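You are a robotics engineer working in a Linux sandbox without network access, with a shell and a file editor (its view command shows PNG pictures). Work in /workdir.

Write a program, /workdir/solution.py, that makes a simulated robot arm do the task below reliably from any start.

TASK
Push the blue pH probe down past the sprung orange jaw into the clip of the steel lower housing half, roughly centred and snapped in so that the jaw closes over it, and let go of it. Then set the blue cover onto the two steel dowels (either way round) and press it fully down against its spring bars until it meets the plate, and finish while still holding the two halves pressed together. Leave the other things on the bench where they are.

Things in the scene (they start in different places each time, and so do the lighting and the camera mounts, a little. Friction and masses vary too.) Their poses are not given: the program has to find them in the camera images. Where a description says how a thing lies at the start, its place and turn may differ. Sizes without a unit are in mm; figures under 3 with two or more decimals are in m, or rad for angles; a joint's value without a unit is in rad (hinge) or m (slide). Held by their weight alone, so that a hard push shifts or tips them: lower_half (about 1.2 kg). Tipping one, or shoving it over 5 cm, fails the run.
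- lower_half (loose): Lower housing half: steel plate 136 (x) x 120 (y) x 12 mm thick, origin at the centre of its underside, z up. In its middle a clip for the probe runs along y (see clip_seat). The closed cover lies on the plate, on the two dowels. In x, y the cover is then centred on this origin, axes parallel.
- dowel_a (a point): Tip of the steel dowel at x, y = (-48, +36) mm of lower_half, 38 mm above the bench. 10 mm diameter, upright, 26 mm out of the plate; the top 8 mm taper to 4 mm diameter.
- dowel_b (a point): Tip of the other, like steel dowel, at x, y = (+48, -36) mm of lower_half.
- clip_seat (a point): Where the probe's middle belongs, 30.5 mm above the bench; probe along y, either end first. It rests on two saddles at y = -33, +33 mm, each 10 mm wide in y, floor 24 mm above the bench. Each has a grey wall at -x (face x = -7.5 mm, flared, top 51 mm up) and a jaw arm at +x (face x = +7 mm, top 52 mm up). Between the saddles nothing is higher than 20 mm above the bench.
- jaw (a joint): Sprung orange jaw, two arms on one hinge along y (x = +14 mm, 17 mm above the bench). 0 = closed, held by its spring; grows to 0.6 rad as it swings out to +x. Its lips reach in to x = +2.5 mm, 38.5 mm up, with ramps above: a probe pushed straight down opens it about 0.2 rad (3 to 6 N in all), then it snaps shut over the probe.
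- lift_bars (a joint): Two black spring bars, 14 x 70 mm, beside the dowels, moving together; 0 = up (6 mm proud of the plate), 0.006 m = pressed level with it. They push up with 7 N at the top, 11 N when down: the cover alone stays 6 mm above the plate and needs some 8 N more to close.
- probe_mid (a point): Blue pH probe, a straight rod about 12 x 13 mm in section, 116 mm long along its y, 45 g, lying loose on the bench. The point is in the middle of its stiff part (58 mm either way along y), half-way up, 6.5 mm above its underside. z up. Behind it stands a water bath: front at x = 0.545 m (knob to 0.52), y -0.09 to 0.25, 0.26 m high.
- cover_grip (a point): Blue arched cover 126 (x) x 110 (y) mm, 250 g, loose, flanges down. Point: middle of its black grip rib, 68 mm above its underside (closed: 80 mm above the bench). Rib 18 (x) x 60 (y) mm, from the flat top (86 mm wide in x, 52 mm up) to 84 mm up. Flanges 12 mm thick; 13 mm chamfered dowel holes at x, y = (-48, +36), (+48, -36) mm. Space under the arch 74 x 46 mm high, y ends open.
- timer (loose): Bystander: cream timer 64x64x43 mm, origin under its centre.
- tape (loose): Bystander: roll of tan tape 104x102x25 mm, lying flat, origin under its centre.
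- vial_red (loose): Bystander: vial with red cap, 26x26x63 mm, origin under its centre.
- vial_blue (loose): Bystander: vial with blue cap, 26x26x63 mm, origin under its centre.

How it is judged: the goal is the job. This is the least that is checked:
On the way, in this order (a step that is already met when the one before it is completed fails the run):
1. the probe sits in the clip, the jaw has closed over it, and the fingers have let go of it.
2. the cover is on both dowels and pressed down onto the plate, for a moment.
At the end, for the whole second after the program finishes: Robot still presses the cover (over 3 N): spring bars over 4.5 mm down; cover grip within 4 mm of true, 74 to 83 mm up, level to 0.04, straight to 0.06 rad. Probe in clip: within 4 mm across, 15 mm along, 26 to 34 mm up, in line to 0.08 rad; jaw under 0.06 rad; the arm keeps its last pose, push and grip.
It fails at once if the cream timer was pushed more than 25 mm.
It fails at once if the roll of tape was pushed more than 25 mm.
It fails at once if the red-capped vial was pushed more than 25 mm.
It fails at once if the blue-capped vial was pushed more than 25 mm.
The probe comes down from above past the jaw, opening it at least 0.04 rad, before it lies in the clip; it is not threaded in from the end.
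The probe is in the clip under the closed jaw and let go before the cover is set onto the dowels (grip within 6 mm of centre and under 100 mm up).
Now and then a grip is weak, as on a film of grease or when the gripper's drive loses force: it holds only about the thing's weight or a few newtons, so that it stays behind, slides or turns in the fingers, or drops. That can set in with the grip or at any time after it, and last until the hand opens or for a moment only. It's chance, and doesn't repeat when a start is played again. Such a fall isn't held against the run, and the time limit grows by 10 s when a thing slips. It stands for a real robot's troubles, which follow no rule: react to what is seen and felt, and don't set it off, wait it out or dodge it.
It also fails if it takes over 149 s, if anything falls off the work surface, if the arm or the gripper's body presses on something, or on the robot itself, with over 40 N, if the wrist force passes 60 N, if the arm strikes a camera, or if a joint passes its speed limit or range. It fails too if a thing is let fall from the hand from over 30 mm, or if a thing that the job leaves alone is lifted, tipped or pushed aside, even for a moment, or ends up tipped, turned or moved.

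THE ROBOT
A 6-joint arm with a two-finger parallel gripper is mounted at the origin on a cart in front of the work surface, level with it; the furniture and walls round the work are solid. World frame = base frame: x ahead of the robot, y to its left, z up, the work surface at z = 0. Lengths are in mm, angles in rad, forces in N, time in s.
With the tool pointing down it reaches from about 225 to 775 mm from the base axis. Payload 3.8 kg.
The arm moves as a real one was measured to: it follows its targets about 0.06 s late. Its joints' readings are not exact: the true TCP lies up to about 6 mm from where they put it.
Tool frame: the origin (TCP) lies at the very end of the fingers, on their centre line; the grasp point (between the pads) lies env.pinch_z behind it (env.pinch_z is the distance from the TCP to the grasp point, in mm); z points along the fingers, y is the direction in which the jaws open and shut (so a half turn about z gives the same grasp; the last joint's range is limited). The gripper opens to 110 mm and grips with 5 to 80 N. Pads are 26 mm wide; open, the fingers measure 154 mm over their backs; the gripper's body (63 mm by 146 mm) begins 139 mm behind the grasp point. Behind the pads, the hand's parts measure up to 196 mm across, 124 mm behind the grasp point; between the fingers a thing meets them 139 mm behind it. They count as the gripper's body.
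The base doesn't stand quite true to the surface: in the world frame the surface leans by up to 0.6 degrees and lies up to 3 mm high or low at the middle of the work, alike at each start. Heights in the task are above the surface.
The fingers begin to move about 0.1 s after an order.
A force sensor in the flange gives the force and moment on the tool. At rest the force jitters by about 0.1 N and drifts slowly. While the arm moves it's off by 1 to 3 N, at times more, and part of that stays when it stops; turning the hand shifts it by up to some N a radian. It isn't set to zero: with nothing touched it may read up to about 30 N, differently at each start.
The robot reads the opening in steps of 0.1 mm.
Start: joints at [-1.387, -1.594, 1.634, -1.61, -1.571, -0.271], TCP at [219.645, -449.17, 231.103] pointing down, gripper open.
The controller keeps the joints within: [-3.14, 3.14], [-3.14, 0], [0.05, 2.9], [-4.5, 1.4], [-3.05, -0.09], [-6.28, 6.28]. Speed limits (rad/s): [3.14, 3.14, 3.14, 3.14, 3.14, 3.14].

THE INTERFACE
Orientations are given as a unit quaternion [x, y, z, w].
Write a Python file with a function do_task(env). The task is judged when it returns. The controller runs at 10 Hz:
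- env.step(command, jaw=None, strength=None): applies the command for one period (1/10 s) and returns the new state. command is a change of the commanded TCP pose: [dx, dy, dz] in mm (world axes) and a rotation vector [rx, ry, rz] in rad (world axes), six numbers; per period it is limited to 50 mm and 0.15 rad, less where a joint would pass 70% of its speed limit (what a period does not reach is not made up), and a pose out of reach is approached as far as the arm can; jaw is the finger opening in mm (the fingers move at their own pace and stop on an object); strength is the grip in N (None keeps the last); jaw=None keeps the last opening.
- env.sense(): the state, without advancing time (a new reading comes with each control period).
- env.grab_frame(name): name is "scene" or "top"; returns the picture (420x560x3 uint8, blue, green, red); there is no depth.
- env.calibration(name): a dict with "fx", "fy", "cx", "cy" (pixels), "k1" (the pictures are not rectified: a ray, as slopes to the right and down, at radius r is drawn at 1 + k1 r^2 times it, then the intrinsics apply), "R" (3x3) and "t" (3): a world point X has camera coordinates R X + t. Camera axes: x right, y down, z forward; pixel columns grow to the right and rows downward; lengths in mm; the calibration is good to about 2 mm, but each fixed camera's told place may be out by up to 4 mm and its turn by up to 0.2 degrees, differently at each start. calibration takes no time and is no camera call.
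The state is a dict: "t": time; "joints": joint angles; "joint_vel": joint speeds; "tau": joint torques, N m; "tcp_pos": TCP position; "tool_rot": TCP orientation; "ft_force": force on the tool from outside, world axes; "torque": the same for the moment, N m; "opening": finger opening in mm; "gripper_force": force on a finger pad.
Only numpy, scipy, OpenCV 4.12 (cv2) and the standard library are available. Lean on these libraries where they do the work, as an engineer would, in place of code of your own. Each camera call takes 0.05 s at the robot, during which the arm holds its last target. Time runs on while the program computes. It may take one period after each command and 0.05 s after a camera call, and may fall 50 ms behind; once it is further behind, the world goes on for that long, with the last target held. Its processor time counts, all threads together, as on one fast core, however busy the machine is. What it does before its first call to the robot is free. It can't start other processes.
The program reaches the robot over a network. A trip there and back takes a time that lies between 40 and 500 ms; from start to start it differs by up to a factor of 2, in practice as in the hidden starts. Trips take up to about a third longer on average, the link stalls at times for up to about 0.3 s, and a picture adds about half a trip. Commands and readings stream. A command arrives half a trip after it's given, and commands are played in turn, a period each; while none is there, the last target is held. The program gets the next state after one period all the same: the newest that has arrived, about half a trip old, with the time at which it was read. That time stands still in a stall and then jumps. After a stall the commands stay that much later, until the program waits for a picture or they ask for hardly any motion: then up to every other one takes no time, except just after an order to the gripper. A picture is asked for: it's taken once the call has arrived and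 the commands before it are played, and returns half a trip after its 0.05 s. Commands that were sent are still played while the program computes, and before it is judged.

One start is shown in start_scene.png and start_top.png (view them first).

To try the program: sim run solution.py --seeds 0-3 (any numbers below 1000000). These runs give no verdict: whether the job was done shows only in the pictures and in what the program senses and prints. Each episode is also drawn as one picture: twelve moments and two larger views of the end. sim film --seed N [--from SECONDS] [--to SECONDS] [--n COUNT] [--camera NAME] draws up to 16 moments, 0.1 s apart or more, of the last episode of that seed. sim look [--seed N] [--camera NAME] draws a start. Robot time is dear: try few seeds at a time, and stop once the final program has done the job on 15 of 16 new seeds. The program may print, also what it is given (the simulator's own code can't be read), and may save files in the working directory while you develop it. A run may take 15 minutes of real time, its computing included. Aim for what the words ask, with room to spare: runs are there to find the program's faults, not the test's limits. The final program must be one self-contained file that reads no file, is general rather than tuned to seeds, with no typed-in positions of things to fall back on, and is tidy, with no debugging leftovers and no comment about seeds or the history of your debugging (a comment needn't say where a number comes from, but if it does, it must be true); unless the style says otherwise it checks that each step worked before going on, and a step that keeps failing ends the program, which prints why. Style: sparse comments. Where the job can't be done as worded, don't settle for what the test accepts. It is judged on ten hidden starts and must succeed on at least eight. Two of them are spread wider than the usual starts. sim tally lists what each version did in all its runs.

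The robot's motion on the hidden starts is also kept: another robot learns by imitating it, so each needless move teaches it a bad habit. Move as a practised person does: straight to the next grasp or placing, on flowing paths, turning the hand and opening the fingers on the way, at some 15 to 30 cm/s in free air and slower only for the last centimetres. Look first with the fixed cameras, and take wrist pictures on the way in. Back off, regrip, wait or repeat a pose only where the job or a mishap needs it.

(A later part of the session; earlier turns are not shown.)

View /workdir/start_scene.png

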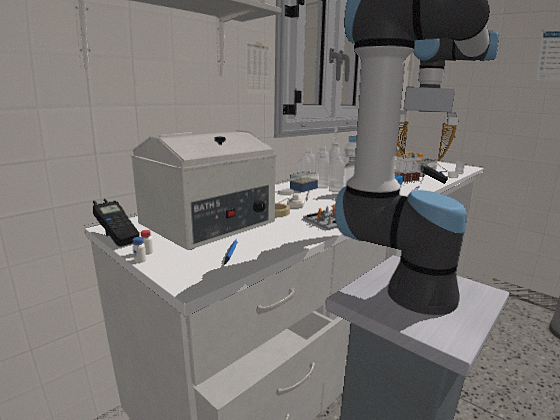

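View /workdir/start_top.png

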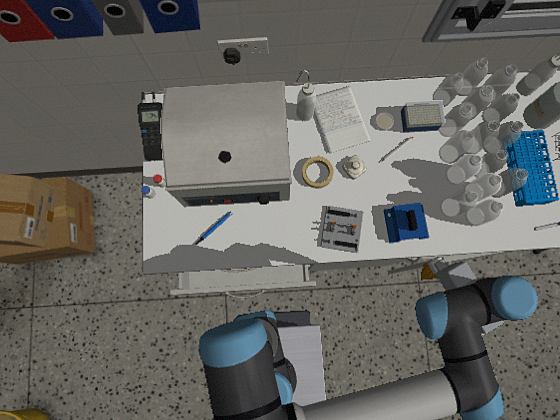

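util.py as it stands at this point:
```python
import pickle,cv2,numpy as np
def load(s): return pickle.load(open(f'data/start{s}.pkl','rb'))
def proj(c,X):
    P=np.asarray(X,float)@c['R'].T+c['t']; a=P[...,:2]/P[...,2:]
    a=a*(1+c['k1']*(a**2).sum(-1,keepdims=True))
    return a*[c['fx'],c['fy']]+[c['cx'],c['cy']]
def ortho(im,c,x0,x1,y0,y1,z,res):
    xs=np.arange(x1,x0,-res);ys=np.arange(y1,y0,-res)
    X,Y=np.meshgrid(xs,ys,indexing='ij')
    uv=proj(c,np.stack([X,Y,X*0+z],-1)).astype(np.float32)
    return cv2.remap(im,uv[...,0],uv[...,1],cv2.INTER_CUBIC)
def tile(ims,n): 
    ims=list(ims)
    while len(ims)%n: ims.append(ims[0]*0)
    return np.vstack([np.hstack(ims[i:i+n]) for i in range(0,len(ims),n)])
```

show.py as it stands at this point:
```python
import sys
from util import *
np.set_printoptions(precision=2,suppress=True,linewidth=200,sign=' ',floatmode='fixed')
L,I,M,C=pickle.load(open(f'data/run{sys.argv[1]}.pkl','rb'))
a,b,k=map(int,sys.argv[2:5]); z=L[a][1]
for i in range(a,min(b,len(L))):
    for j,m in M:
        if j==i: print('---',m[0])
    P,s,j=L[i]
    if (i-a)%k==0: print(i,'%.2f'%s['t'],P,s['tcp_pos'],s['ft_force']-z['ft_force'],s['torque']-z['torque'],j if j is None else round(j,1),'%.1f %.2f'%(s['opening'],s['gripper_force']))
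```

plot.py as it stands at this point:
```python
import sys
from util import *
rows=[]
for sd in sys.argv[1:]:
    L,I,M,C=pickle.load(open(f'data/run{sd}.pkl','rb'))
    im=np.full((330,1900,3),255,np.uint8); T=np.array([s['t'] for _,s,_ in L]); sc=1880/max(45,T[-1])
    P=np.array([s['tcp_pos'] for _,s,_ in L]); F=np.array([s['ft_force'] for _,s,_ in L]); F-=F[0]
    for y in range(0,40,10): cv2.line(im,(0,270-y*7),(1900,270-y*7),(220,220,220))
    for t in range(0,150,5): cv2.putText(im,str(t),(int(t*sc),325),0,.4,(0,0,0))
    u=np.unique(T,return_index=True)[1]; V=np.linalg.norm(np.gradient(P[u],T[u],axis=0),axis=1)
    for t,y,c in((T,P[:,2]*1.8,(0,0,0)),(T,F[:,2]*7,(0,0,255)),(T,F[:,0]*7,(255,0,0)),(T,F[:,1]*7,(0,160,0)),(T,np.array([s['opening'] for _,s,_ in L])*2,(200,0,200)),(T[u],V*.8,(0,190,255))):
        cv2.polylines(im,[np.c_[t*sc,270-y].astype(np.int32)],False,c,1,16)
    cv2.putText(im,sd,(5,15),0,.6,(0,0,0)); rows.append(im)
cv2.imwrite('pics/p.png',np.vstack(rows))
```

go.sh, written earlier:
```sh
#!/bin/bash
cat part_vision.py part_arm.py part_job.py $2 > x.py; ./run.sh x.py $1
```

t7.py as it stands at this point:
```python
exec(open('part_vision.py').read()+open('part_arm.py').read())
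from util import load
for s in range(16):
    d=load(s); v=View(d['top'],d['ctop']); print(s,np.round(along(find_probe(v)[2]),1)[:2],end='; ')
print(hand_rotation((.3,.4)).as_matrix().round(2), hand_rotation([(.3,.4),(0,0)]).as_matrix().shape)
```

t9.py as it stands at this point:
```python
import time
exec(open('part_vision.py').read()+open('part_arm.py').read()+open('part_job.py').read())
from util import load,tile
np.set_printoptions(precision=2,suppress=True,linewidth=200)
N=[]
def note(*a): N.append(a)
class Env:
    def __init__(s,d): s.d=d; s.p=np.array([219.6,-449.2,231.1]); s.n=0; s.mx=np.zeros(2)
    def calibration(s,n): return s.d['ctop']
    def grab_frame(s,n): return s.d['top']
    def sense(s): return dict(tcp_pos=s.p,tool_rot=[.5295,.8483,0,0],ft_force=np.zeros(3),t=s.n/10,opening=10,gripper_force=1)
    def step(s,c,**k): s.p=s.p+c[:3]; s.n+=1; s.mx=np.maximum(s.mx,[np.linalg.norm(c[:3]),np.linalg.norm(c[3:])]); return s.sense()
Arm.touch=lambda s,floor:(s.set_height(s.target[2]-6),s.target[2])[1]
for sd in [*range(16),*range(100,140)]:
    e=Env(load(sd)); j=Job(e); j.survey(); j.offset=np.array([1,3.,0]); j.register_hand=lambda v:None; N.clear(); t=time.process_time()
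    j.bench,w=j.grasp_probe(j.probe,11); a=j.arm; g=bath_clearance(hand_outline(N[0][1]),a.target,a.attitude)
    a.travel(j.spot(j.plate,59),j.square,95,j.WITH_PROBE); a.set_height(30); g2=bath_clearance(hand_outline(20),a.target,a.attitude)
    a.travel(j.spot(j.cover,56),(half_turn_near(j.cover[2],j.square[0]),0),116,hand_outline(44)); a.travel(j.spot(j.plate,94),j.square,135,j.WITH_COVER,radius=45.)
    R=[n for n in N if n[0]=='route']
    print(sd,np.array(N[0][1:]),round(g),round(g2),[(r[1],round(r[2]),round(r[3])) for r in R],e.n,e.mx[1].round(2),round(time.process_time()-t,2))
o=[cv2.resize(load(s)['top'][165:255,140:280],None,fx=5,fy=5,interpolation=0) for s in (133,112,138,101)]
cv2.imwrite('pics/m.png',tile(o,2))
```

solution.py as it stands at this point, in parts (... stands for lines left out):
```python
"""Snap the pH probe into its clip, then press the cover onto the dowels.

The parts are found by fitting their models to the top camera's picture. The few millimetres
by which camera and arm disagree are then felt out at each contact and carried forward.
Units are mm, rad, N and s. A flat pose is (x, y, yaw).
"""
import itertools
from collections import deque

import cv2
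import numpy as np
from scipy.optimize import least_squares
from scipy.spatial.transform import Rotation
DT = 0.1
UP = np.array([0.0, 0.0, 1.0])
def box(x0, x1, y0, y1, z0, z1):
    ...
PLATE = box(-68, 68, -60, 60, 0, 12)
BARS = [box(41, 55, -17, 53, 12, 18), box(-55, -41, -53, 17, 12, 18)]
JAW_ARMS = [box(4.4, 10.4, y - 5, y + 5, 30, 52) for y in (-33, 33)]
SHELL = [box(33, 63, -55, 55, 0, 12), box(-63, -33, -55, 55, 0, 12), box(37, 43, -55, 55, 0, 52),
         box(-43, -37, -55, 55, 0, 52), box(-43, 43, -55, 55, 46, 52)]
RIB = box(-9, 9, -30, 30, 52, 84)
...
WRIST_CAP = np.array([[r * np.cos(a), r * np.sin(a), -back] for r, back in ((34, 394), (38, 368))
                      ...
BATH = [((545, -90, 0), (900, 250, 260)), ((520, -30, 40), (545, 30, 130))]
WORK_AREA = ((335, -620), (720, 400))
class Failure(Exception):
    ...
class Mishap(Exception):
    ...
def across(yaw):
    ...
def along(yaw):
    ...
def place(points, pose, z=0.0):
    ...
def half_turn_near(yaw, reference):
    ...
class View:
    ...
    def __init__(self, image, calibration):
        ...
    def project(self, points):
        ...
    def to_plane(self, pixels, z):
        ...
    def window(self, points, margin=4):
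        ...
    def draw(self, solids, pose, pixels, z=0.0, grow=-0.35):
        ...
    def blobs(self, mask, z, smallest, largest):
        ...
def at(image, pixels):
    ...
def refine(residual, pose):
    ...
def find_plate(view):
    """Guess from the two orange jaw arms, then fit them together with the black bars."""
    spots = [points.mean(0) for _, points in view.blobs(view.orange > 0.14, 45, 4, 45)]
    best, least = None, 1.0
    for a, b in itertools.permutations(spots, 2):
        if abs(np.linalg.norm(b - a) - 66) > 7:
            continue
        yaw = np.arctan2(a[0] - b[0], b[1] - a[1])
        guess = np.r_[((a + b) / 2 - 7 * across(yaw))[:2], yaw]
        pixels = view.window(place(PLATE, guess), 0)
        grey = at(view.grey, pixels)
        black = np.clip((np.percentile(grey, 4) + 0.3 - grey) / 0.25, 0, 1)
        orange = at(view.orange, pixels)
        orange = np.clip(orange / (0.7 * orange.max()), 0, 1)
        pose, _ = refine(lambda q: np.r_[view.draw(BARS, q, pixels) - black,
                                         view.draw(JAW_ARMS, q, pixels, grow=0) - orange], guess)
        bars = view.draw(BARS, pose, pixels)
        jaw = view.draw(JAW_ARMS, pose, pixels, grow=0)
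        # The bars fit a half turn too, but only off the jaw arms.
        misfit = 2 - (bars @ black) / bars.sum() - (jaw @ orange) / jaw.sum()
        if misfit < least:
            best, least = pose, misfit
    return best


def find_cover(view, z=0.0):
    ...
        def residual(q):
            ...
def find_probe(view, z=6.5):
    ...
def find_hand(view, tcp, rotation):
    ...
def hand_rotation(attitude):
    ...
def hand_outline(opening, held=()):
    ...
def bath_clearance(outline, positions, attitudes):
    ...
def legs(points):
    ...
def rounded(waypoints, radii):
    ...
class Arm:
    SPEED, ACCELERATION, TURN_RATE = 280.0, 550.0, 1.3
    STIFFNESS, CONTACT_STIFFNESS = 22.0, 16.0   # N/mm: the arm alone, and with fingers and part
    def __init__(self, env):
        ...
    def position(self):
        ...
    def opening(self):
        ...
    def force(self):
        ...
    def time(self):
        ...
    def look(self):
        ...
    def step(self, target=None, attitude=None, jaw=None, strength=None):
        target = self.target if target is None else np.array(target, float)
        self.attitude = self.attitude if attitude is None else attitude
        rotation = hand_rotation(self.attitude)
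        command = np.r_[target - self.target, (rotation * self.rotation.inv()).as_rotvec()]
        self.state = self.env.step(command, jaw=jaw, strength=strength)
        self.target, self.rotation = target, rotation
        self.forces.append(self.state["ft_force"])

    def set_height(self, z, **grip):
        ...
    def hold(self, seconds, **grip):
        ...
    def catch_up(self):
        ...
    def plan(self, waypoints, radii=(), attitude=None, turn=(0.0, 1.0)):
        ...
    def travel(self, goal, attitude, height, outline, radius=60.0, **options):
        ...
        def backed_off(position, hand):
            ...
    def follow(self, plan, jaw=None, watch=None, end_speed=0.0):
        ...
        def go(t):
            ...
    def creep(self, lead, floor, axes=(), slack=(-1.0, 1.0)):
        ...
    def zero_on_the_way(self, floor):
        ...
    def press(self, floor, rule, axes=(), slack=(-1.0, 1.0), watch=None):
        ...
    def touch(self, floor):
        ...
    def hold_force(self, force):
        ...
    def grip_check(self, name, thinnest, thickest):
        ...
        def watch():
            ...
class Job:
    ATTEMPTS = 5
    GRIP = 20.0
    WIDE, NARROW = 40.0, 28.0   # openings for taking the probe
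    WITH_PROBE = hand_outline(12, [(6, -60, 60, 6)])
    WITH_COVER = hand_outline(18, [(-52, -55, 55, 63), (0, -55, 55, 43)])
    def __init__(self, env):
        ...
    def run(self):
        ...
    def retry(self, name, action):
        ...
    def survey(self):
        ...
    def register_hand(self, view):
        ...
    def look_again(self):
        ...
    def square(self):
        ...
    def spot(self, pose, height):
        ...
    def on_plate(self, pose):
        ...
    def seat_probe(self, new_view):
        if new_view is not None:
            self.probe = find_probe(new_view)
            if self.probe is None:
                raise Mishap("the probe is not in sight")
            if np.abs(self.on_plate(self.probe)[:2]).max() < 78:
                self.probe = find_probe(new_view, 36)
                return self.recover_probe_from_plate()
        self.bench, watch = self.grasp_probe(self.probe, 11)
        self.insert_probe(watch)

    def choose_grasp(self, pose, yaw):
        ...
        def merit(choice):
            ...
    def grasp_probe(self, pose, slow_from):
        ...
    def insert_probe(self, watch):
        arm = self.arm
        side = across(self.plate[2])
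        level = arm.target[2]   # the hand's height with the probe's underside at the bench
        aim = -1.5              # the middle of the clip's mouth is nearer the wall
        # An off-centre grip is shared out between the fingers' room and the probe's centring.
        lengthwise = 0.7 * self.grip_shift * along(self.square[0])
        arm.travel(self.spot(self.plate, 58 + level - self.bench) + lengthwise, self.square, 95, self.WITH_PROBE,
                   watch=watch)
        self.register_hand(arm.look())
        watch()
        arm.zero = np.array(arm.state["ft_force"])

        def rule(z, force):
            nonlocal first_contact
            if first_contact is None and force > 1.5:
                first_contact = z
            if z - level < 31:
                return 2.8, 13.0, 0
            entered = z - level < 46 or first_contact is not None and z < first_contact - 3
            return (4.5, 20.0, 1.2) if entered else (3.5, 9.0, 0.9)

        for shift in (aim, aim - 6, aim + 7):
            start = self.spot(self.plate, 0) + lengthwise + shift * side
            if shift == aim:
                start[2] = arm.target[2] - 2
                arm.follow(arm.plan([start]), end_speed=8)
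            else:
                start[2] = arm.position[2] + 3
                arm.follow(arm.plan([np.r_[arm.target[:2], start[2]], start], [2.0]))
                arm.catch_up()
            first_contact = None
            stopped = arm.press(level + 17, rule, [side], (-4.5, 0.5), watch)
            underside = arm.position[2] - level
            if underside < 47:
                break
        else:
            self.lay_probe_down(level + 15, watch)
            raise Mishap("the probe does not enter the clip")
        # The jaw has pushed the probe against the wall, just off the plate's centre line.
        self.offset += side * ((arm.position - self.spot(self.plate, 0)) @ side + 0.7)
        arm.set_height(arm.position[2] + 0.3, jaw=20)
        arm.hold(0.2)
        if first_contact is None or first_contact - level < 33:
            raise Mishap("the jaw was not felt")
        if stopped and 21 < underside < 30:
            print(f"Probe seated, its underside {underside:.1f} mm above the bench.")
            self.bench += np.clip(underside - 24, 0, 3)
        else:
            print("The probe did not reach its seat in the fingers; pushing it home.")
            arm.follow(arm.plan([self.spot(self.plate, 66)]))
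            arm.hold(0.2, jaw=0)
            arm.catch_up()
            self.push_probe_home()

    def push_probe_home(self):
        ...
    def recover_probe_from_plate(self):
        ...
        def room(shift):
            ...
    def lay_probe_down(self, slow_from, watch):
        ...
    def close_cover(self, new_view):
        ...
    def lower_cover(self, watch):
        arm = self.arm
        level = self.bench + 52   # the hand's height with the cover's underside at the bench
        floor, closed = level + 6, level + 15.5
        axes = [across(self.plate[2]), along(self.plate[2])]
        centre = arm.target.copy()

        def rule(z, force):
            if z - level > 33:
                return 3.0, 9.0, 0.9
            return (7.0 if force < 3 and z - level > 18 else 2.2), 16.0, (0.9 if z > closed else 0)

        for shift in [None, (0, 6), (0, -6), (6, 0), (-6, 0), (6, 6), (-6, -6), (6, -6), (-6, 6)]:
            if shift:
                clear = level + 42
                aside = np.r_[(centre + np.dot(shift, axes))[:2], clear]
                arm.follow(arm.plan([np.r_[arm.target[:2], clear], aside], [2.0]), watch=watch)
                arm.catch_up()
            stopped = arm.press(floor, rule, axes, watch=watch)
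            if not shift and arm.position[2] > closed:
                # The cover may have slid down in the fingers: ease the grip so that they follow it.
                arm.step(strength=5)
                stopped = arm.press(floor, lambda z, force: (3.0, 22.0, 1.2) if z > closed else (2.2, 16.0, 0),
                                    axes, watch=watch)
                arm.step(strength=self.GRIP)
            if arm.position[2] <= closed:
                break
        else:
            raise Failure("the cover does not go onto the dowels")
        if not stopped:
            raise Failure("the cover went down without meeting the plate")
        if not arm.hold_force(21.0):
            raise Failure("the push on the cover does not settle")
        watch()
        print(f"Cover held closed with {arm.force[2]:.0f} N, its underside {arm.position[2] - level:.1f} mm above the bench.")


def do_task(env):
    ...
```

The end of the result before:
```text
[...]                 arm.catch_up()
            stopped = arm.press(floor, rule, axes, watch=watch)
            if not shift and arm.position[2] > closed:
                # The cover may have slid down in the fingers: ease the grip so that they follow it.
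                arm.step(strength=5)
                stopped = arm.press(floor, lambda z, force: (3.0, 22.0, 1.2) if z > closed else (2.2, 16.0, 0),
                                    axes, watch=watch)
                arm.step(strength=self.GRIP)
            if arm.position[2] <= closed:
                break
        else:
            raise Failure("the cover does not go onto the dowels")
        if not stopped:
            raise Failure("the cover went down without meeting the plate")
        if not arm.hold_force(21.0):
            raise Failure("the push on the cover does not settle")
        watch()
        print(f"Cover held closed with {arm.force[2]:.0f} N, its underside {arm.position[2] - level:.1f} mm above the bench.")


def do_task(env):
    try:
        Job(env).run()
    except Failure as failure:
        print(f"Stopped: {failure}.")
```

```bash
cd /workdir; cat > t13.py <<'E'
exec(open('part_vision.py').read())
from util import load
out=[]
for s in [*range(16),*range(100,140)]:
        d=load(s); v=View(d['top'],d['ctop']); q=find_plate(v); px=v.window(place(PLATE,q),0); g=at(v.grey,px); bk=np.clip((np.percentile(g,4)+.3-g)/.25,0,1)
        q,_=refine(lambda q:v.draw(BARS,q,px)-bk,q); w=np.clip(at(v.orange,px)-.12,0,None); P=v.to_plane(px,47)-np.r_[q[:2],0]; x=P@across(q[2])
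        out.append(np.average(x,weights=w))
print(np.sort(out).round(1))
E
python3 t13.py; python3 show.py 103 100 182 2
```

```text
[2.7 2.9 3.1 3.1 3.3 3.9 3.9 3.9 4.1 4.2 4.8 4.8 4.9 4.9 5.1 5.4 5.4 5.4
 5.5 5.5 5.5 5.6 5.6 5.6 5.7 5.7 5.8 5.8 5.9 6.  6.  6.1 6.1 6.1 6.1 6.2
 6.2 6.2 6.2 6.2 6.3 6.3 6.4 6.5 6.5 6.6 6.7 6.7 6.8 6.8 6.9 7.1 7.2 7.5
 7.6 8.5]
100 11.56 [ 466.71 -163.01   54.52] [ 466.68 -162.99   56.43] [ 0.00  0.00  0.00] [ 0.00  0.00  0.00] None 10.2 20.00
102 11.75 [ 466.71 -163.01   53.47] [ 466.66 -163.00   55.80] [-0.13 -0.48  0.14] [-0.02  0.12  0.01] None 10.2 20.00
104 11.88 [ 466.71 -163.01   52.71] [ 466.64 -163.02   55.50] [-0.72 -0.75  0.39] [-0.03  0.25  0.02] None 10.2 20.00
106 12.07 [ 466.71 -163.01   52.20] [ 466.58 -163.06   54.96] [-1.17 -1.19  1.39] [-0.06  0.50  0.04] None 10.2 20.00
108 12.25 [ 466.71 -163.01   51.68] [ 466.55 -163.11   54.21] [-2.03 -1.12  1.87] [-0.11  0.72  0.06] None 10.2 20.00
110 12.57 [ 466.71 -163.01   50.75] [ 466.51 -163.13   52.80] [-2.33 -1.06  2.60] [-0.12  0.88  0.06] None 10.2 20.00
112 12.78 [ 466.71 -163.01   49.82] [ 466.50 -163.15   52.29] [-2.65 -0.87  2.58] [-0.14  0.95  0.06] None 10.2 20.00
114 12.96 [ 466.71 -163.01   48.79] [ 466.49 -163.17   51.81] [-2.80 -0.88  2.78] [-0.15  1.02  0.06] None 10.2 20.00
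116 13.18 [ 466.71 -163.01   47.83] [ 466.48 -163.21   50.93] [-3.24 -0.64  3.76] [-0.18  1.18  0.06] None 10.2 20.00
118 13.32 [ 466.71 -163.01   46.87] [ 466.45 -163.24   50.20] [-3.35 -1.30  4.13] [-0.21  1.32  0.06] None 10.2 20.00
120 13.57 [ 466.71 -163.01   46.06] [ 466.41 -163.28   48.99] [-3.62 -1.90  2.88] [-0.44  1.29  0.05] None 10.2 20.00
122 13.73 [ 466.32 -163.11   44.98] [ 466.38 -163.31   48.16] [-3.87 -1.97  4.17] [-0.39  1.44  0.06] None 10.2 20.00
124 13.97 [ 466.32 -163.11   44.06] [ 466.46 -163.09   46.90] [-2.19 -0.75  1.25] [-0.13  0.82  0.06] None 10.2 20.00
126 14.17 [ 466.32 -163.11   42.98] [ 466.54 -163.10   46.19] [-2.50 -0.39  3.75] [ 0.03  0.94  0.06] None 10.2 20.00
128 14.32 [ 466.32 -163.11   42.12] [ 466.69 -163.18   45.53] [ 0.82 -0.14  1.91] [-0.05 -0.23  0.08] None 10.2 20.00
130 14.50 [ 466.78 -162.99   41.29] [ 466.68 -163.17   44.80] [ 1.83 -0.25  1.98] [ 0.11 -0.60  0.07] None 10.2 20.00
132 14.68 [ 466.87 -162.96   40.59] [ 466.70 -163.16   43.99] [ 2.27  0.26  2.08] [ 0.13 -0.64  0.07] None 10.2 20.00
134 14.94 [ 466.91 -162.95   39.77] [ 466.72 -163.15   42.73] [ 2.50 -0.06  1.98] [ 0.15 -0.68  0.08] None 10.2 20.00
136 15.04 [ 466.94 -162.95   38.73] [ 466.78 -163.08   42.31] [ 1.77 -0.41  2.06] [ 0.12 -0.45  0.07] None 10.2 20.00
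138 15.36 [ 466.94 -162.95   38.02] [ 466.85 -163.04   40.90] [-0.37 -0.60  0.95] [-0.07  0.16  0.09] None 10.2 20.00
140 15.50 [ 466.94 -162.95   36.99] [ 466.87 -163.03   40.35] [-0.99 -0.73  1.65] [-0.09  0.27  0.08] None 10.2 20.00
142 15.72 [ 466.94 -162.95   36.18] [ 466.88 -163.02   39.26] [-0.58 -0.84  1.21] [-0.10  0.31  0.09] None 10.2 20.00
144 15.97 [ 466.94 -162.95   35.19] [ 466.88 -163.01   38.24] [-0.41 -0.94  1.16] [-0.10  0.31  0.07] None 10.2 20.00
146 16.12 [ 466.94 -162.95   34.27] [ 466.88 -163.01   37.49] [-0.81 -0.45  0.96] [-0.10  0.31  0.08] None 10.2 20.00
148 16.35 [ 466.94 -162.95   33.82] [ 466.88 -163.02   36.52] [-0.45 -0.98  1.44] [-0.10  0.31  0.08] None 10.2 20.00
150 16.57 [ 466.94 -162.95   33.58] [ 466.89 -163.02   35.51] [-0.95 -1.17  1.37] [-0.10  0.32  0.08] None 10.2 20.00
152 16.72 [ 466.94 -162.95   32.98] [ 466.89 -163.01   34.77] [-0.53 -0.68  1.37] [-0.11  0.30  0.08] None 10.2 20.00
154 16.85 [ 466.94 -162.95   32.24] [ 466.88 -163.02   34.18] [-1.35 -0.99  1.76] [-0.10  0.32  0.07] None 10.2 20.00
156 17.13 [ 466.94 -162.95   31.64] [ 466.89 -163.02   33.77] [-1.21 -0.80  1.48] [-0.09  0.39  0.07] None 10.2 20.00
158 17.27 [ 466.94 -162.95   31.10] [ 466.80 -162.87   33.03] [ 1.03 -1.32 -3.97] [-0.15 -0.25  0.04] None 10.2 20.00
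160 17.50 [ 466.94 -162.95   30.47] [ 466.90 -162.86   32.33] [ 0.52 -0.27 -0.42] [ 0.04 -0.05  0.00] None 10.2 20.00
162 17.73 [ 466.94 -162.95   29.83] [ 466.93 -162.93   31.69] [ 0.37 -0.28  0.10] [ 0.01 -0.04  0.00] None 10.2 20.00
164 17.97 [ 466.94 -162.95   29.17] [ 466.93 -162.93   31.05] [ 0.36 -0.01 -0.27] [ 0.02 -0.04  0.01] None 10.2 20.00
166 18.14 [ 466.94 -162.95   28.56] [ 466.93 -162.93   30.50] [ 0.46 -0.01 -0.09] [ 0.00 -0.04 -0.00] None 10.2 20.00
168 18.15 [ 466.94 -162.95   28.05] [ 466.93 -162.93   30.47] [ 0.41 -0.16 -0.29] [ 0.01 -0.04  0.00] None 10.2 20.00
170 18.57 [ 466.94 -162.95   27.72] [ 467.24 -163.13   29.84] [-3.68  2.23 14.66] [ 0.90  1.38  0.00] None 10.2 20.00
--- inserted
172 18.66 [ 466.94 -162.95   30.14] [ 467.24 -163.13   29.84] [-3.33  2.06 14.02] [ 0.88  1.36 -0.00] None 10.2 20.00
174 18.97 [ 466.94 -162.95   30.14] [ 467.44 -163.26   29.37] [-5.54  3.89 23.63] [ 1.43  2.12  0.01] 26 10.2 20.00
--- route
176 19.16 [ 466.94 -162.95   32.69] [ 467.57 -163.33   29.14] [-7.13  4.60 27.22] [ 1.66  2.53  0.01] None 10.2 20.00
178 19.29 [ 466.94 -162.95   52.90] [ 467.20 -163.06   30.29] [ 0.02 -0.23  0.63] [ 0.01  0.03  0.00] None 16.6 0.00
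180 19.49 [ 466.79 -162.99   85.69] [ 466.94 -162.95   30.16] [-0.09 -0.31  0.10] [-0.00  0.01  0.00] None 20.0 0.00
```

```bash
cd /workdir; python3 - <<'E'
s=open('part_job.py').read()
s=s.replace("[:2]).max() < 78","[:2]).max() < 98").replace("(-4.5, 0.5)","(-4.0, 0.5)")
s=s.replace('''        print(f"Cover held closed with {arm.force[2]:.0f} N, its underside {arm.position[2] - level:.1f} mm above the bench.")''',
'''        underside = arm.position[2] - level
        print(f"Cover held closed with {arm.force[2]:.0f} N, its underside {underside:.1f} mm above the bench.")''')
s=s.replace("        def rule(z, force):\n            nonlocal first_contact","        first_contact = None\n\n        def rule(z, force):\n            nonlocal first_contact").replace('''state["ft_force"])

        first_contact = None''','''state["ft_force"])
        first_contact = None''')
open('part_job.py','w').write(s)
s=open('part_vision.py').read()
s=s.replace('''by which camera and arm disagree are then felt out at each contact and carried forward.''','''by which camera and arm disagree are measured on the wrist's cap, and heights are found by touch.''')
s=s.replace("        # The bars fit a half turn too, but only off the jaw arms.\n","")
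open('part_vision.py','w').write(s)
E
cat part_vision.py part_arm.py part_job.py | grep -v '^ *note(' > solution.py; grep -n "note\|seed" solution.py; sed -n 335,465p solution.py; sim run solution.py --seeds 200-207
```

```text
            detours += [[p] for p in line[2:7]] + [[line[1], line[7]]]
        detours.sort(key=lambda via: round(legs([start, *via, end]).sum()))
        first, last = bath_clearance(outline, [self.target, goal], [self.attitude, attitude]) - 1
        best, widest = None, -np.inf
        for via in detours:
            lengths = legs([self.target, start, *via, end, goal])
            turn = (0.9 * lengths[0] / lengths.sum(), 1 - 0.8 * lengths[-1] / lengths.sum())
            radii = [radius] * len(lift) + [150.0] * len(via) + [radius] * len(drop)
            path, attitudes = self.plan(lift + via + drop + [goal], radii, attitude, turn)
            gone = np.linspace(0, lengths.sum(), len(path))
            wanted = np.minimum(15, np.minimum(first + 0.05 * gone, last + 0.05 * gone[::-1]))
            spare = (bath_clearance(outline, path[::12], attitudes[::12]) - wanted[::12]).min()
            if spare > widest:
                best, widest = (path, attitudes), spare
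            if spare >= 0:
                break
        self.follow(best, **options)

    def follow(self, plan, jaw=None, watch=None, end_speed=0.0):
        """Run a planned path; if `watch` raises a Mishap, brake on the path first."""
        path, attitudes = plan
        ds = legs(path) + 1e-9
        bend = legs(np.diff(path, axis=0) / ds[:, None]) / ds[1:]
        spin = legs(attitudes)[1:] / ds[1:]
        v = np.minimum(np.sqrt(self.ACCELERATION / (bend + 1e-9)), self.TURN_RATE / (spin + 1e-9))
        v = np.r_[0, np.minimum(v, self.SPEED), end_speed]
        for i in range(len(ds)):
            v[i + 1] = min(v[i + 1], np.sqrt(v[i] ** 2 + 2 * self.ACCELERATION * ds[i]))
        for i in reversed(range(len(ds))):
            v[i] = min(v[i], np.sqrt(v[i + 1] ** 2 + 1.4 * self.ACCELERATION * ds[i]))
        times = np.r_[0, np.cumsum(2 * ds / (v[1:] + v[:-1]))]
        self.path_end = path[-1, 2]

        def go(t):
            pose = np.array([np.interp(t, times, c) for c in np.c_[path, attitudes].T])
            self.step(pose[:3], pose[3:], jaw=jaw)

        for t in np.linspace(0, times[-1], int(np.ceil(times[-1] / DT)) + 1)[1:]:
            go(t)
            try:
                if watch:
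                    watch()
            except Mishap:
                for more in np.cumsum([0.75, 0.5, 0.25]):
                    go(t + more * DT)
                raise

    def creep(self, lead, floor, axes=(), slack=(-1.0, 1.0)):
        """One step down, giving way along `axes` to any side force outside `slack`.

        Readings come late, so the target never gets more than `lead` below the last place read:
        that bounds the force at a contact, however slow the link is.
        """
        target = self.target.copy()
        room = np.clip(lead - (min(self.position[2], self.path_end) - target[2]), 0, lead)
        target[2] = max(target[2] - 0.35 * room, min(floor, target[2]))
        for axis in axes:
            side = self.force @ axis
            excess = side - np.clip(side, *slack)
            shift = (self.position - target) @ axis + 0.15 * excess
            if shift * excess > 0:
                target += axis * np.clip(shift, -0.5, 0.5)
        self.step(target)

    def zero_on_the_way(self, floor):
        """Start creeping down, and zero the force once the fast move before has died away."""
        arrived = 0
        for _ in range(20):
            self.creep(2.2, floor)
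            arrived += self.position[2] < self.path_end + 1.5
            if arrived == 2:
                break
        self.zero = np.median(self.forces, axis=0)

    def press(self, floor, rule, axes=(), slack=(-1.0, 1.0), watch=None):
        """Creep down until stopped (True) or at the floor (False).

        rule(z, force) gives the lead, the force not to push beyond, and how long to bear with no headway.
        """
        mark, since = self.position[2], self.time
        while True:
            z, force = self.position[2], self.force[2]
            lead, limit, patience = rule(z, force)
            if z < mark - 0.4:
                mark, since = z, self.time
            if force >= limit and self.time - since >= patience:
                return True
            if self.time - since > 2 + patience or z < floor + 0.4:
                return z > floor + 1.5
            self.creep(lead if force < limit else 0, floor, axes, slack)
            if watch:
                watch()

    def touch(self, floor):
        """Lower the open fingertips onto what is below and ease off it. Returns its height."""
        self.zero_on_the_way(floor)
        if not self.press(floor, lambda z, force: (2.8, -np.inf if self.state["gripper_force"] > 0.5 else 4, 0)):
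            raise Mishap("the fingertips met nothing")
        z = self.position[2] + max(self.force[2], 0) / 40
        self.set_height(z + 0.5)
        return z

    def hold_force(self, force):
        """Settle on a downward push; True once it is read back."""
        height = self.position[2] - self.force[2] / self.STIFFNESS
        for _ in range(5):
            height -= (force - self.force[2]) / self.CONTACT_STIFFNESS
            self.set_height(height)
            until = self.time + 1.1
            while self.time < until:
                self.step()
            if abs(self.force[2] - force) < 6:
                return True
        return False

    def grip_check(self, name, thinnest, thickest):
        """A watch that raises a Mishap once the part just gripped is no longer in the fingers."""
        start, lifted, last_felt = self.target[2], False, self.time

        def watch():
            nonlocal lifted, last_felt
            lifted |= self.position[2] > start + 5
            if not lifted or self.state["gripper_force"] > 0.02:
                last_felt = self.time
            if self.opening < thinnest or lifted and self.opening > thickest or self.time > last_felt + 1.5:
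                raise Mishap(f"the {name} is not in the fingers")
        return watch


# ---------------------------------------------------------------- the job

seed 200: ran (34.63 s, 0.07 s of it while the program computed)
  peaks (forces smoothed over 0.04 s; joint_speed as a share of its limit): {'wrist_N': 28.84, 'joint_speed': 0.6}
  printed:
    Probe seated, its underside 24.1 mm above the bench.
    Cover held closed with 22 N, its underside 12.0 mm above the bench.
seed 201: ran (39.25 s, 0.07 s of it while the program computed)
  peaks (forces smoothed over 0.04 s; joint_speed as a share of its limit): {'wrist_N': 29.28, 'joint_speed': 0.46}
  printed:
    Probe seated, its underside 23.9 mm above the bench.
    Cover held closed with 19 N, its underside 12.0 mm above the bench.
seed 202: ran (35.71 s, 0.07 s of it while the program computed)
  peaks (forces smoothed over 0.04 s; joint_speed as a share of its limit): {'wrist_N': 31.65, 'joint_speed': 0.45}
  printed:
    Probe seated, its underside 24.0 mm above the bench.
    Cover held closed with 20 N, its underside 12.3 mm above the bench.
seed 203: ran (36.3 s, 0.07 s of it while the program computed)
  peaks (forces smoothed over 0.04 s; joint_speed as a share of its limit): {'wrist_N': 27.04, 'joint_speed': 0.35}
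  printed:
    Probe seated, its underside 24.0 mm above the bench.
    Cover held closed with 18 N, its underside 12.0 mm above the bench.
seed 204: ran (35.54 s, 0.07 s of it while the program computed)
  peaks (forces smoothed over 0.04 s; joint_speed as a share of its limit): {'wrist_N': 26.89, 'joint_speed': 0.4}
  printed:
    Probe seated, its underside 23.9 mm above the bench.
    Cover held closed with 18 N, its underside 12.3 mm above the bench.
seed 205: ran (38.57 s, 0.07 s of it while the program computed)
  peaks (forces smoothed over 0.04 s; joint_speed as a share of its limit): {'wrist_N': 25.32, 'joint_speed': 0.38}
  printed:
    Probe seated, its underside 23.9 mm above the bench.
    Cover held closed with 15 N, its underside 12.0 mm above the bench.
seed 206: ran (36.12 s, 0.07 s of it while the program computed)
  peaks (forces smoothed over 0.04 s; joint_speed as a share of its limit): {'wrist_N': 26.6, 'joint_speed': 0.43}
  printed:
    Probe seated, its underside 24.0 mm above the bench.
    Cover held closed with 16 N, its underside 15.0 mm above the bench.
seed 207: ran (38.51 s, 0.09 s of it while the program computed)
  peaks (forces smoothed over 0.04 s; joint_speed as a share of its limit): {'wrist_N': 28.81, 'joint_speed': 0.36}
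  printed:
    Probe seated, its underside 25.8 mm above the bench.
    Cover held closed with 19 N, its underside 11.8 mm above the bench.
seed 200 drawn, picture: /workdir/pics/film_93_200.png
seed 201 drawn, picture: /workdir/pics/film_93_201.png
seed 202 drawn, picture: /workdir/pics/film_93_202.png
seed 203 drawn, picture: /workdir/pics/film_93_203.png
seed 204 drawn, picture: /workdir/pics/film_93_204.png
seed 205 drawn, picture: /workdir/pics/film_93_205.png
seed 206 drawn, picture: /workdir/pics/film_93_206.png
seed 207 drawn, picture: /workdir/pics/film_93_207.png
8 run
```

```bash
cd /workdir; cp pics/film_93_206.png pics/keep206.png; sim film --seed 206 --from 24 --to 36 --n 12 --camera scene; ./go.sh 206 | grep -v route; python3 plot.py 206; ls -t pics | head -4
```

View /workdir/pics/p.png

```text
picture: /workdir/pics/part_1_206.png
seed 206: ran (47.55 s, 0.13 s of it while the program computed)
  peaks (forces smoothed over 0.04 s; joint_speed as a share of its limit): {'wrist_N': 26.6, 'joint_speed': 0.43}
  printed:
    [0 0.6] [ 492.91 -315.68   -0.12] [ 425.55 -456.78    2.91] [428.   -12.95  -0.45]
    [0 0.6] offset True [1.87 0.22 0.  ] [0. 0. 0.]
    [0 0.6] grasp 40.0 0.0 0
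    [30 3.6] touch
    [54 6.1] bench 5.64
    [86 10.1] offset True [3.52 2.44 0.  ] [-0.03  0.03 -0.06]
    [88 10.3] insert -1.5
    [177 19.2] inserted True 24.05 45.08 [-3.01  2.3  14.25] 0.06
    Probe seated, its underside 24.0 mm above the bench.
    [203 21.8] touch
    [220 23.6] cover underside 1.38
    Trouble closing the cover: the cover is not in the fingers.
    [257 28.2] cover again [ 426.27 -456.82    2.91] [ -48.5  -148.28   -0.11]
    [279 30.4] touch
    [298 32.3] cover underside 0.58
    [331 35.6] lower None
    [406 43.1] lowered True 10.07 [-3.75  1.54 16.72] [-0.07 -0.25]
    [419 44.4] held [-0.96 -0.28 10.59] 68.43
    [432 45.6] held [-3.56  2.26 18.02] 68.25
    Cover held closed with 18 N, its underside 9.6 mm above the bench.
    LOG r_1799215814531303336
seed 206 drawn, picture: /workdir/pics/film_94_206.png
1 run
p.png
film_94_206.png
part_1_206.png
keep206.png
```

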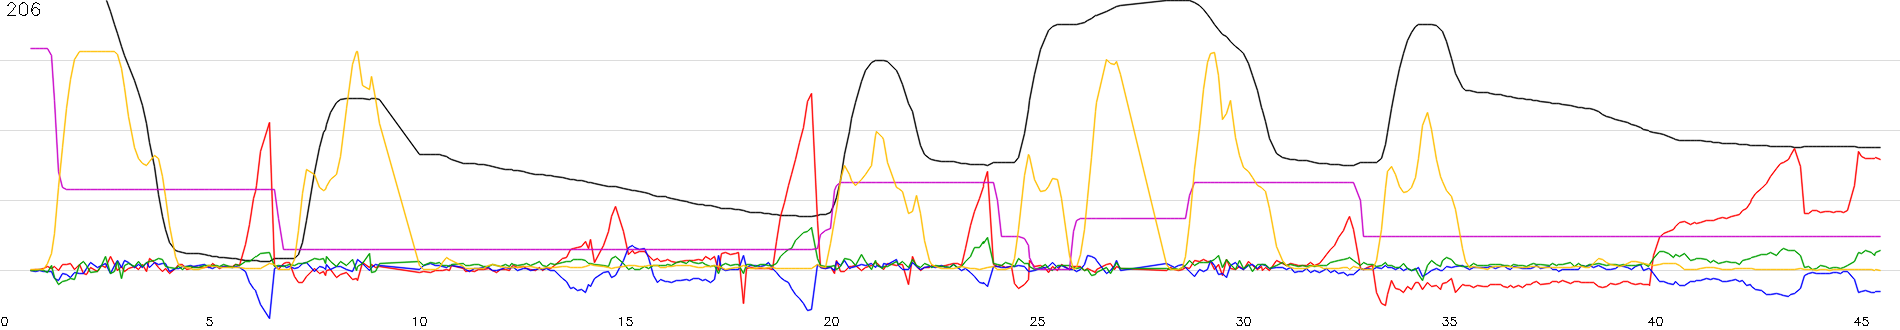

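```bash
cd /workdir; python3 show.py 206 216 240 1; echo; python3 show.py 206 292 316 1; echo;  python3 show.py 206 362 432 3
```

View /workdir/pics/keep206.png

```text
216 23.26 [ 429.82 -454.43   57.66] [ 429.82 -454.43   59.77] [ 0.00  0.00  0.00] [ 0.00  0.00  0.00] None 43.9 0.00
217 23.35 [ 429.82 -454.43   57.42] [ 429.81 -454.43   59.35] [-0.47  0.10 -0.21] [ 0.00  0.00  0.01] None 43.9 0.11
218 23.45 [ 429.82 -454.43   57.11] [ 429.84 -454.48   58.99] [-0.17  0.79  2.19] [ 0.18  0.14 -0.01] None 43.9 1.25
219 23.56 [ 429.82 -454.43   59.56] [ 429.88 -454.54   58.75] [-0.75  1.54  5.42] [ 0.48  0.34 -0.01] None 43.9 2.75
--- cover underside
220 23.66 [ 429.82 -454.43   59.56] [ 429.91 -454.59   58.59] [-1.33  2.75  7.49] [ 0.73  0.52 -0.01] 0 43.9 3.87
221 23.77 [ 429.82 -454.43   59.56] [ 429.94 -454.63   58.46] [-2.07  2.79  9.39] [ 0.97  0.69 -0.01] 0 43.9 4.93
222 23.88 [ 429.82 -454.43   59.56] [ 429.96 -454.66   58.35] [-2.33  3.66 11.02] [ 1.17  0.82 -0.01] 0 43.9 5.79
223 23.88 [ 429.82 -454.43   59.56] [ 429.96 -454.66   58.34] [-2.08  3.38 11.33] [ 1.18  0.84 -0.01] 0 43.9 5.87
224 23.98 [ 429.82 -454.43   59.56] [ 429.98 -454.70   58.22] [-2.68  4.23 13.23] [ 1.42  0.99 -0.01] 0 43.9 6.89
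--- route
225 24.12 [ 429.82 -454.43   62.10] [ 429.87 -454.49   59.54] [ 0.12  0.57 -0.12] [-0.01 -0.01 -0.01] None 43.9 0.00
226 24.22 [ 429.82 -454.43   69.61] [ 429.85 -454.48   59.68] [ 0.13  0.43 -0.31] [-0.01 -0.00 -0.01] None 34.9 0.00
227 24.32 [ 429.82 -454.43   82.18] [ 429.79 -454.41   59.56] [ 0.02  0.27 -0.22] [-0.04  0.03 -0.00] None 16.9 20.00
228 24.42 [ 429.90 -454.26   96.87] [ 429.79 -454.42   59.56] [-0.01  0.59 -0.47] [ 0.02  0.06 -0.01] None 16.9 20.00
229 24.56 [ 430.72 -452.54  108.62] [ 429.79 -454.42   59.56] [ 0.21  0.37 -0.42] [ 0.02  0.06  0.00] None 16.9 20.00
230 24.63 [ 432.40 -449.02  118.19] [ 429.72 -454.30   59.84] [ 0.17  0.15 -2.74] [-0.06 -0.02  0.00] None 16.9 20.00
231 24.73 [ 435.04 -443.49  125.96] [ 429.65 -454.17   62.34] [ 0.33  1.19 -3.59] [-0.03 -0.04 -0.00] None 16.8 20.00
232 24.88 [ 438.60 -436.04  131.54] [ 429.63 -454.15   75.59] [ 0.09  0.55 -2.95] [-0.01  0.10 -0.00] None 15.9 20.01
233 24.98 [ 442.86 -427.11  134.91] [ 429.76 -454.14   89.33] [-0.51  0.47 -2.25] [-0.00  0.10  0.00] None 12.3 19.56
234 25.01 [ 448.02 -416.28  136.32] [ 429.88 -454.16   94.24] [-0.59  0.14  0.51] [-0.07  0.05 -0.00] None 6.1 0.00
235 25.12 [ 453.04 -405.79  136.37] [ 430.86 -452.47  108.63] [-0.47 -0.39 -0.41] [-0.11  0.04 -0.00] None 0.6 0.00
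236 25.27 [ 457.12 -397.24  136.37] [ 433.76 -446.31  122.25] [-0.19 -0.06 -0.22] [-0.03  0.01  0.01] None 0.4 0.00
237 25.38 [ 459.38 -392.50  136.37] [ 436.88 -439.80  128.90] [-0.01  0.40 -0.70] [-0.04  0.01  0.00] None 0.4 0.00
238 25.46 [ 459.38 -392.50  136.37] [ 440.11 -433.07  132.78] [ 0.17 -0.18 -1.18] [-0.05  0.00 -0.01] 26 0.4 0.00
239 25.56 [ 459.38 -392.50  136.37] [ 444.68 -423.45  135.44] [ 0.71 -0.47 -0.44] [-0.07  0.00 -0.02] 26 0.4 0.00

292 31.82 [ 430.54 -454.47   58.32] [ 430.55 -454.48   60.43] [ 0.00  0.00  0.00] [ 0.00  0.00  0.00] None 43.9 0.00
293 31.93 [ 430.54 -454.47   58.08] [ 430.54 -454.47   59.90] [ 0.33 -0.13 -0.34] [ 0.00 -0.01 -0.01] None 43.9 0.00
294 32.03 [ 430.54 -454.47   57.74] [ 430.53 -454.46   59.39] [ 0.10  0.07 -0.11] [ 0.00  0.00  0.00] None 43.9 0.03
295 32.13 [ 430.54 -454.47   57.34] [ 430.55 -454.49   59.05] [ 0.32  0.08  0.63] [ 0.04  0.02 -0.01] None 43.9 0.43
296 32.22 [ 430.54 -454.47   56.96] [ 430.56 -454.52   58.92] [ 0.54  0.08  1.13] [ 0.08  0.04 -0.00] None 43.9 0.71
297 32.32 [ 430.54 -454.47   59.45] [ 430.58 -454.54   58.77] [ 0.06  0.45  1.92] [ 0.12  0.08 -0.01] None 43.9 1.07
--- cover underside
298 32.41 [ 430.54 -454.47   59.45] [ 430.60 -454.57   58.61] [ 0.33  0.57  2.54] [ 0.16  0.11 -0.02] 0 43.9 1.45
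299 32.51 [ 430.54 -454.47   59.45] [ 430.62 -454.60   58.44] [-0.05  0.78  3.58] [ 0.22  0.15 -0.01] 0 43.9 1.87
300 32.62 [ 430.54 -454.47   59.45] [ 430.65 -454.64   58.20] [ 0.04  0.90  4.62] [ 0.32  0.21 -0.01] 0 43.9 2.52
301 32.72 [ 430.54 -454.47   59.45] [ 430.68 -454.69   57.93] [-0.33  1.01  6.06] [ 0.42  0.28 -0.01] 0 43.9 3.28
302 32.76 [ 430.54 -454.47   59.45] [ 430.69 -454.71   57.82] [-0.32  1.11  6.64] [ 0.47  0.30 -0.02] 0 43.9 3.60
--- route
303 32.86 [ 430.54 -454.47   62.00] [ 430.65 -454.64   58.08] [-0.21  0.78  4.70] [ 0.35  0.22 -0.04] None 43.9 2.68
304 33.03 [ 430.54 -454.47   69.53] [ 430.58 -454.53   59.56] [ 0.60 -0.02 -0.75] [-0.02 -0.01 -0.03] None 34.9 0.00
305 33.12 [ 430.54 -454.47   82.12] [ 430.52 -454.48   59.48] [ 0.52  0.48 -0.97] [ 0.11  0.11 -0.02] None 16.9 20.00
306 33.22 [ 430.58 -454.38   95.53] [ 430.51 -454.47   59.45] [ 0.58  0.23 -0.63] [ 0.01  0.06 -0.01] None 16.9 20.00
307 33.33 [ 431.26 -452.94  107.34] [ 430.51 -454.46   59.45] [ 0.46  0.13 -0.40] [ 0.01  0.06 -0.01] None 16.9 20.00
308 33.43 [ 432.78 -449.74  117.10] [ 430.47 -454.39   59.57] [ 0.72 -0.13 -4.16] [-0.05  0.04 -0.02] None 16.9 19.99
309 33.54 [ 435.16 -444.69  124.94] [ 430.32 -454.13   62.12] [ 0.64  0.04 -5.86] [-0.01  0.01 -0.04] None 16.9 19.99
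310 33.64 [ 438.53 -437.55  130.97] [ 430.30 -454.11   69.60] [ 0.99  0.48 -6.06] [-0.02  0.00 -0.03] None 16.9 19.99
311 33.70 [ 442.73 -428.64  134.80] [ 430.34 -454.15   76.44] [ 0.73  0.00 -4.55] [-0.05 -0.02 -0.03] None 16.9 19.99
312 33.80 [ 447.70 -418.12  136.51] [ 430.46 -454.25   89.71] [ 0.74  0.06 -2.57] [-0.03 -0.02 -0.03] None 16.9 19.99
313 33.89 [ 454.56 -403.57  136.66] [ 430.85 -453.59  101.32] [ 0.44 -0.31 -3.65] [-0.06 -0.00 -0.02] None 16.9 19.99
314 33.99 [ 463.47 -384.70  136.66] [ 431.96 -451.28  112.14] [ 0.69 -0.26 -3.79] [-0.07  0.00 -0.02] None 16.9 19.99
315 34.08 [ 471.91 -366.80  136.66] [ 433.71 -447.56  120.25] [ 0.28  0.25 -4.16] [-0.07 -0.01 -0.04] None 16.9 19.99

362 38.81 [ 497.12 -313.38   83.04] [ 497.00 -313.25   87.84] [ 0.00  0.00  0.00] [ 0.00  0.00  0.00] None 16.9 19.99
365 39.11 [ 497.12 -313.38   80.22] [ 496.96 -313.22   84.48] [-0.54 -0.14  0.45] [ 0.00  0.01  0.00] None 16.9 19.99
368 39.43 [ 497.12 -313.38   77.60] [ 496.97 -313.23   82.73] [-0.08 -0.18  0.74] [ 0.00  0.01 -0.00] None 16.9 19.99
371 39.73 [ 497.12 -313.38   75.51] [ 496.97 -313.23   80.03] [-0.14 -0.29  0.33] [ 0.00  0.01 -0.00] None 16.9 19.99
374 40.02 [ 497.12 -313.38   72.86] [ 496.97 -313.23   77.44] [-0.42 -0.40  0.31] [-0.01  0.01  0.01] None 16.9 19.99
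377 40.29 [ 497.04 -313.37   71.36] [ 497.11 -313.34   76.02] [-2.25  1.61  7.07] [ 0.55  0.59  0.02] None 16.9 20.01
380 40.62 [ 496.90 -313.21   71.36] [ 497.12 -313.44   73.26] [-2.62  0.86  8.26] [ 0.49  0.77  0.03] None 16.9 20.38
383 40.90 [ 496.88 -313.21   70.61] [ 497.08 -313.50   71.77] [-2.76  1.36  9.28] [ 0.47  0.75  0.04] None 16.9 20.64
386 41.20 [ 496.85 -313.20   69.91] [ 497.04 -313.45   71.87] [-2.15  0.68  9.06] [ 0.23  0.51  0.05] None 16.9 20.64
389 41.52 [ 496.85 -313.20   69.60] [ 497.03 -313.46   71.17] [-1.95  0.14  9.46] [ 0.20  0.52  0.04] None 16.9 20.90
392 41.83 [ 496.85 -313.20   68.89] [ 497.01 -313.48   70.49] [-2.21  0.07  9.96] [ 0.21  0.54  0.04] None 16.9 20.91
395 42.14 [ 496.85 -313.20   68.37] [ 497.02 -313.49   70.17] [-1.94  0.06 10.21] [ 0.21  0.56  0.04] None 16.9 21.14
398 42.40 [ 496.85 -313.20   67.89] [ 497.02 -313.50   69.61] [-2.81  0.49 11.25] [ 0.31  0.70  0.03] None 16.9 21.82
401 42.63 [ 496.79 -313.19   67.43] [ 497.02 -313.54   69.28] [-3.36  0.89 13.28] [ 0.45  0.95  0.04] None 16.9 22.70
404 42.99 [ 496.61 -313.17   67.05] [ 497.03 -313.60   68.89] [-4.04  1.58 15.74] [ 0.62  1.25  0.02] None 16.9 23.86
--- lowered
407 43.32 [ 496.61 -313.17   67.70] [ 497.03 -313.65   68.55] [-4.25  2.03 17.81] [ 0.75  1.40  0.03] None 16.9 24.92
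410 43.58 [ 496.61 -313.17   67.70] [ 496.99 -313.69   68.26] [-3.87  1.79 19.81] [ 0.80  1.23  0.03] None 16.9 25.84
413 43.92 [ 496.61 -313.17   67.70] [ 496.93 -313.62   68.44] [-1.10 -0.43 10.42] [-0.10  0.20  0.04] None 16.9 25.47
416 44.22 [ 496.61 -313.17   67.70] [ 496.93 -313.62   68.43] [-1.02 -0.29 10.66] [-0.09  0.22  0.04] None 16.9 25.47
--- held
419 44.52 [ 496.61 -313.17   67.05] [ 496.93 -313.62   68.43] [-0.87 -0.61 10.65] [-0.09  0.21  0.03] None 16.9 25.47
422 44.77 [ 496.61 -313.17   67.05] [ 496.93 -313.62   68.43] [-0.79 -0.60 10.66] [-0.08  0.21  0.03] None 16.9 25.47
425 45.12 [ 496.61 -313.17   67.05] [ 496.98 -313.69   68.23] [-3.81  1.51 19.36] [ 0.73  1.16  0.03] None 16.9 25.89
428 45.43 [ 496.61 -313.17   67.05] [ 496.98 -313.68   68.25] [-3.75  1.55 18.38] [ 0.67  1.11  0.03] None 16.9 25.86
431 45.65 [ 496.61 -313.17   67.05] [ 496.98 -313.68   68.25] [-3.71  1.86 18.24] [ 0.68  1.11  0.04] None 16.9 25.86
```

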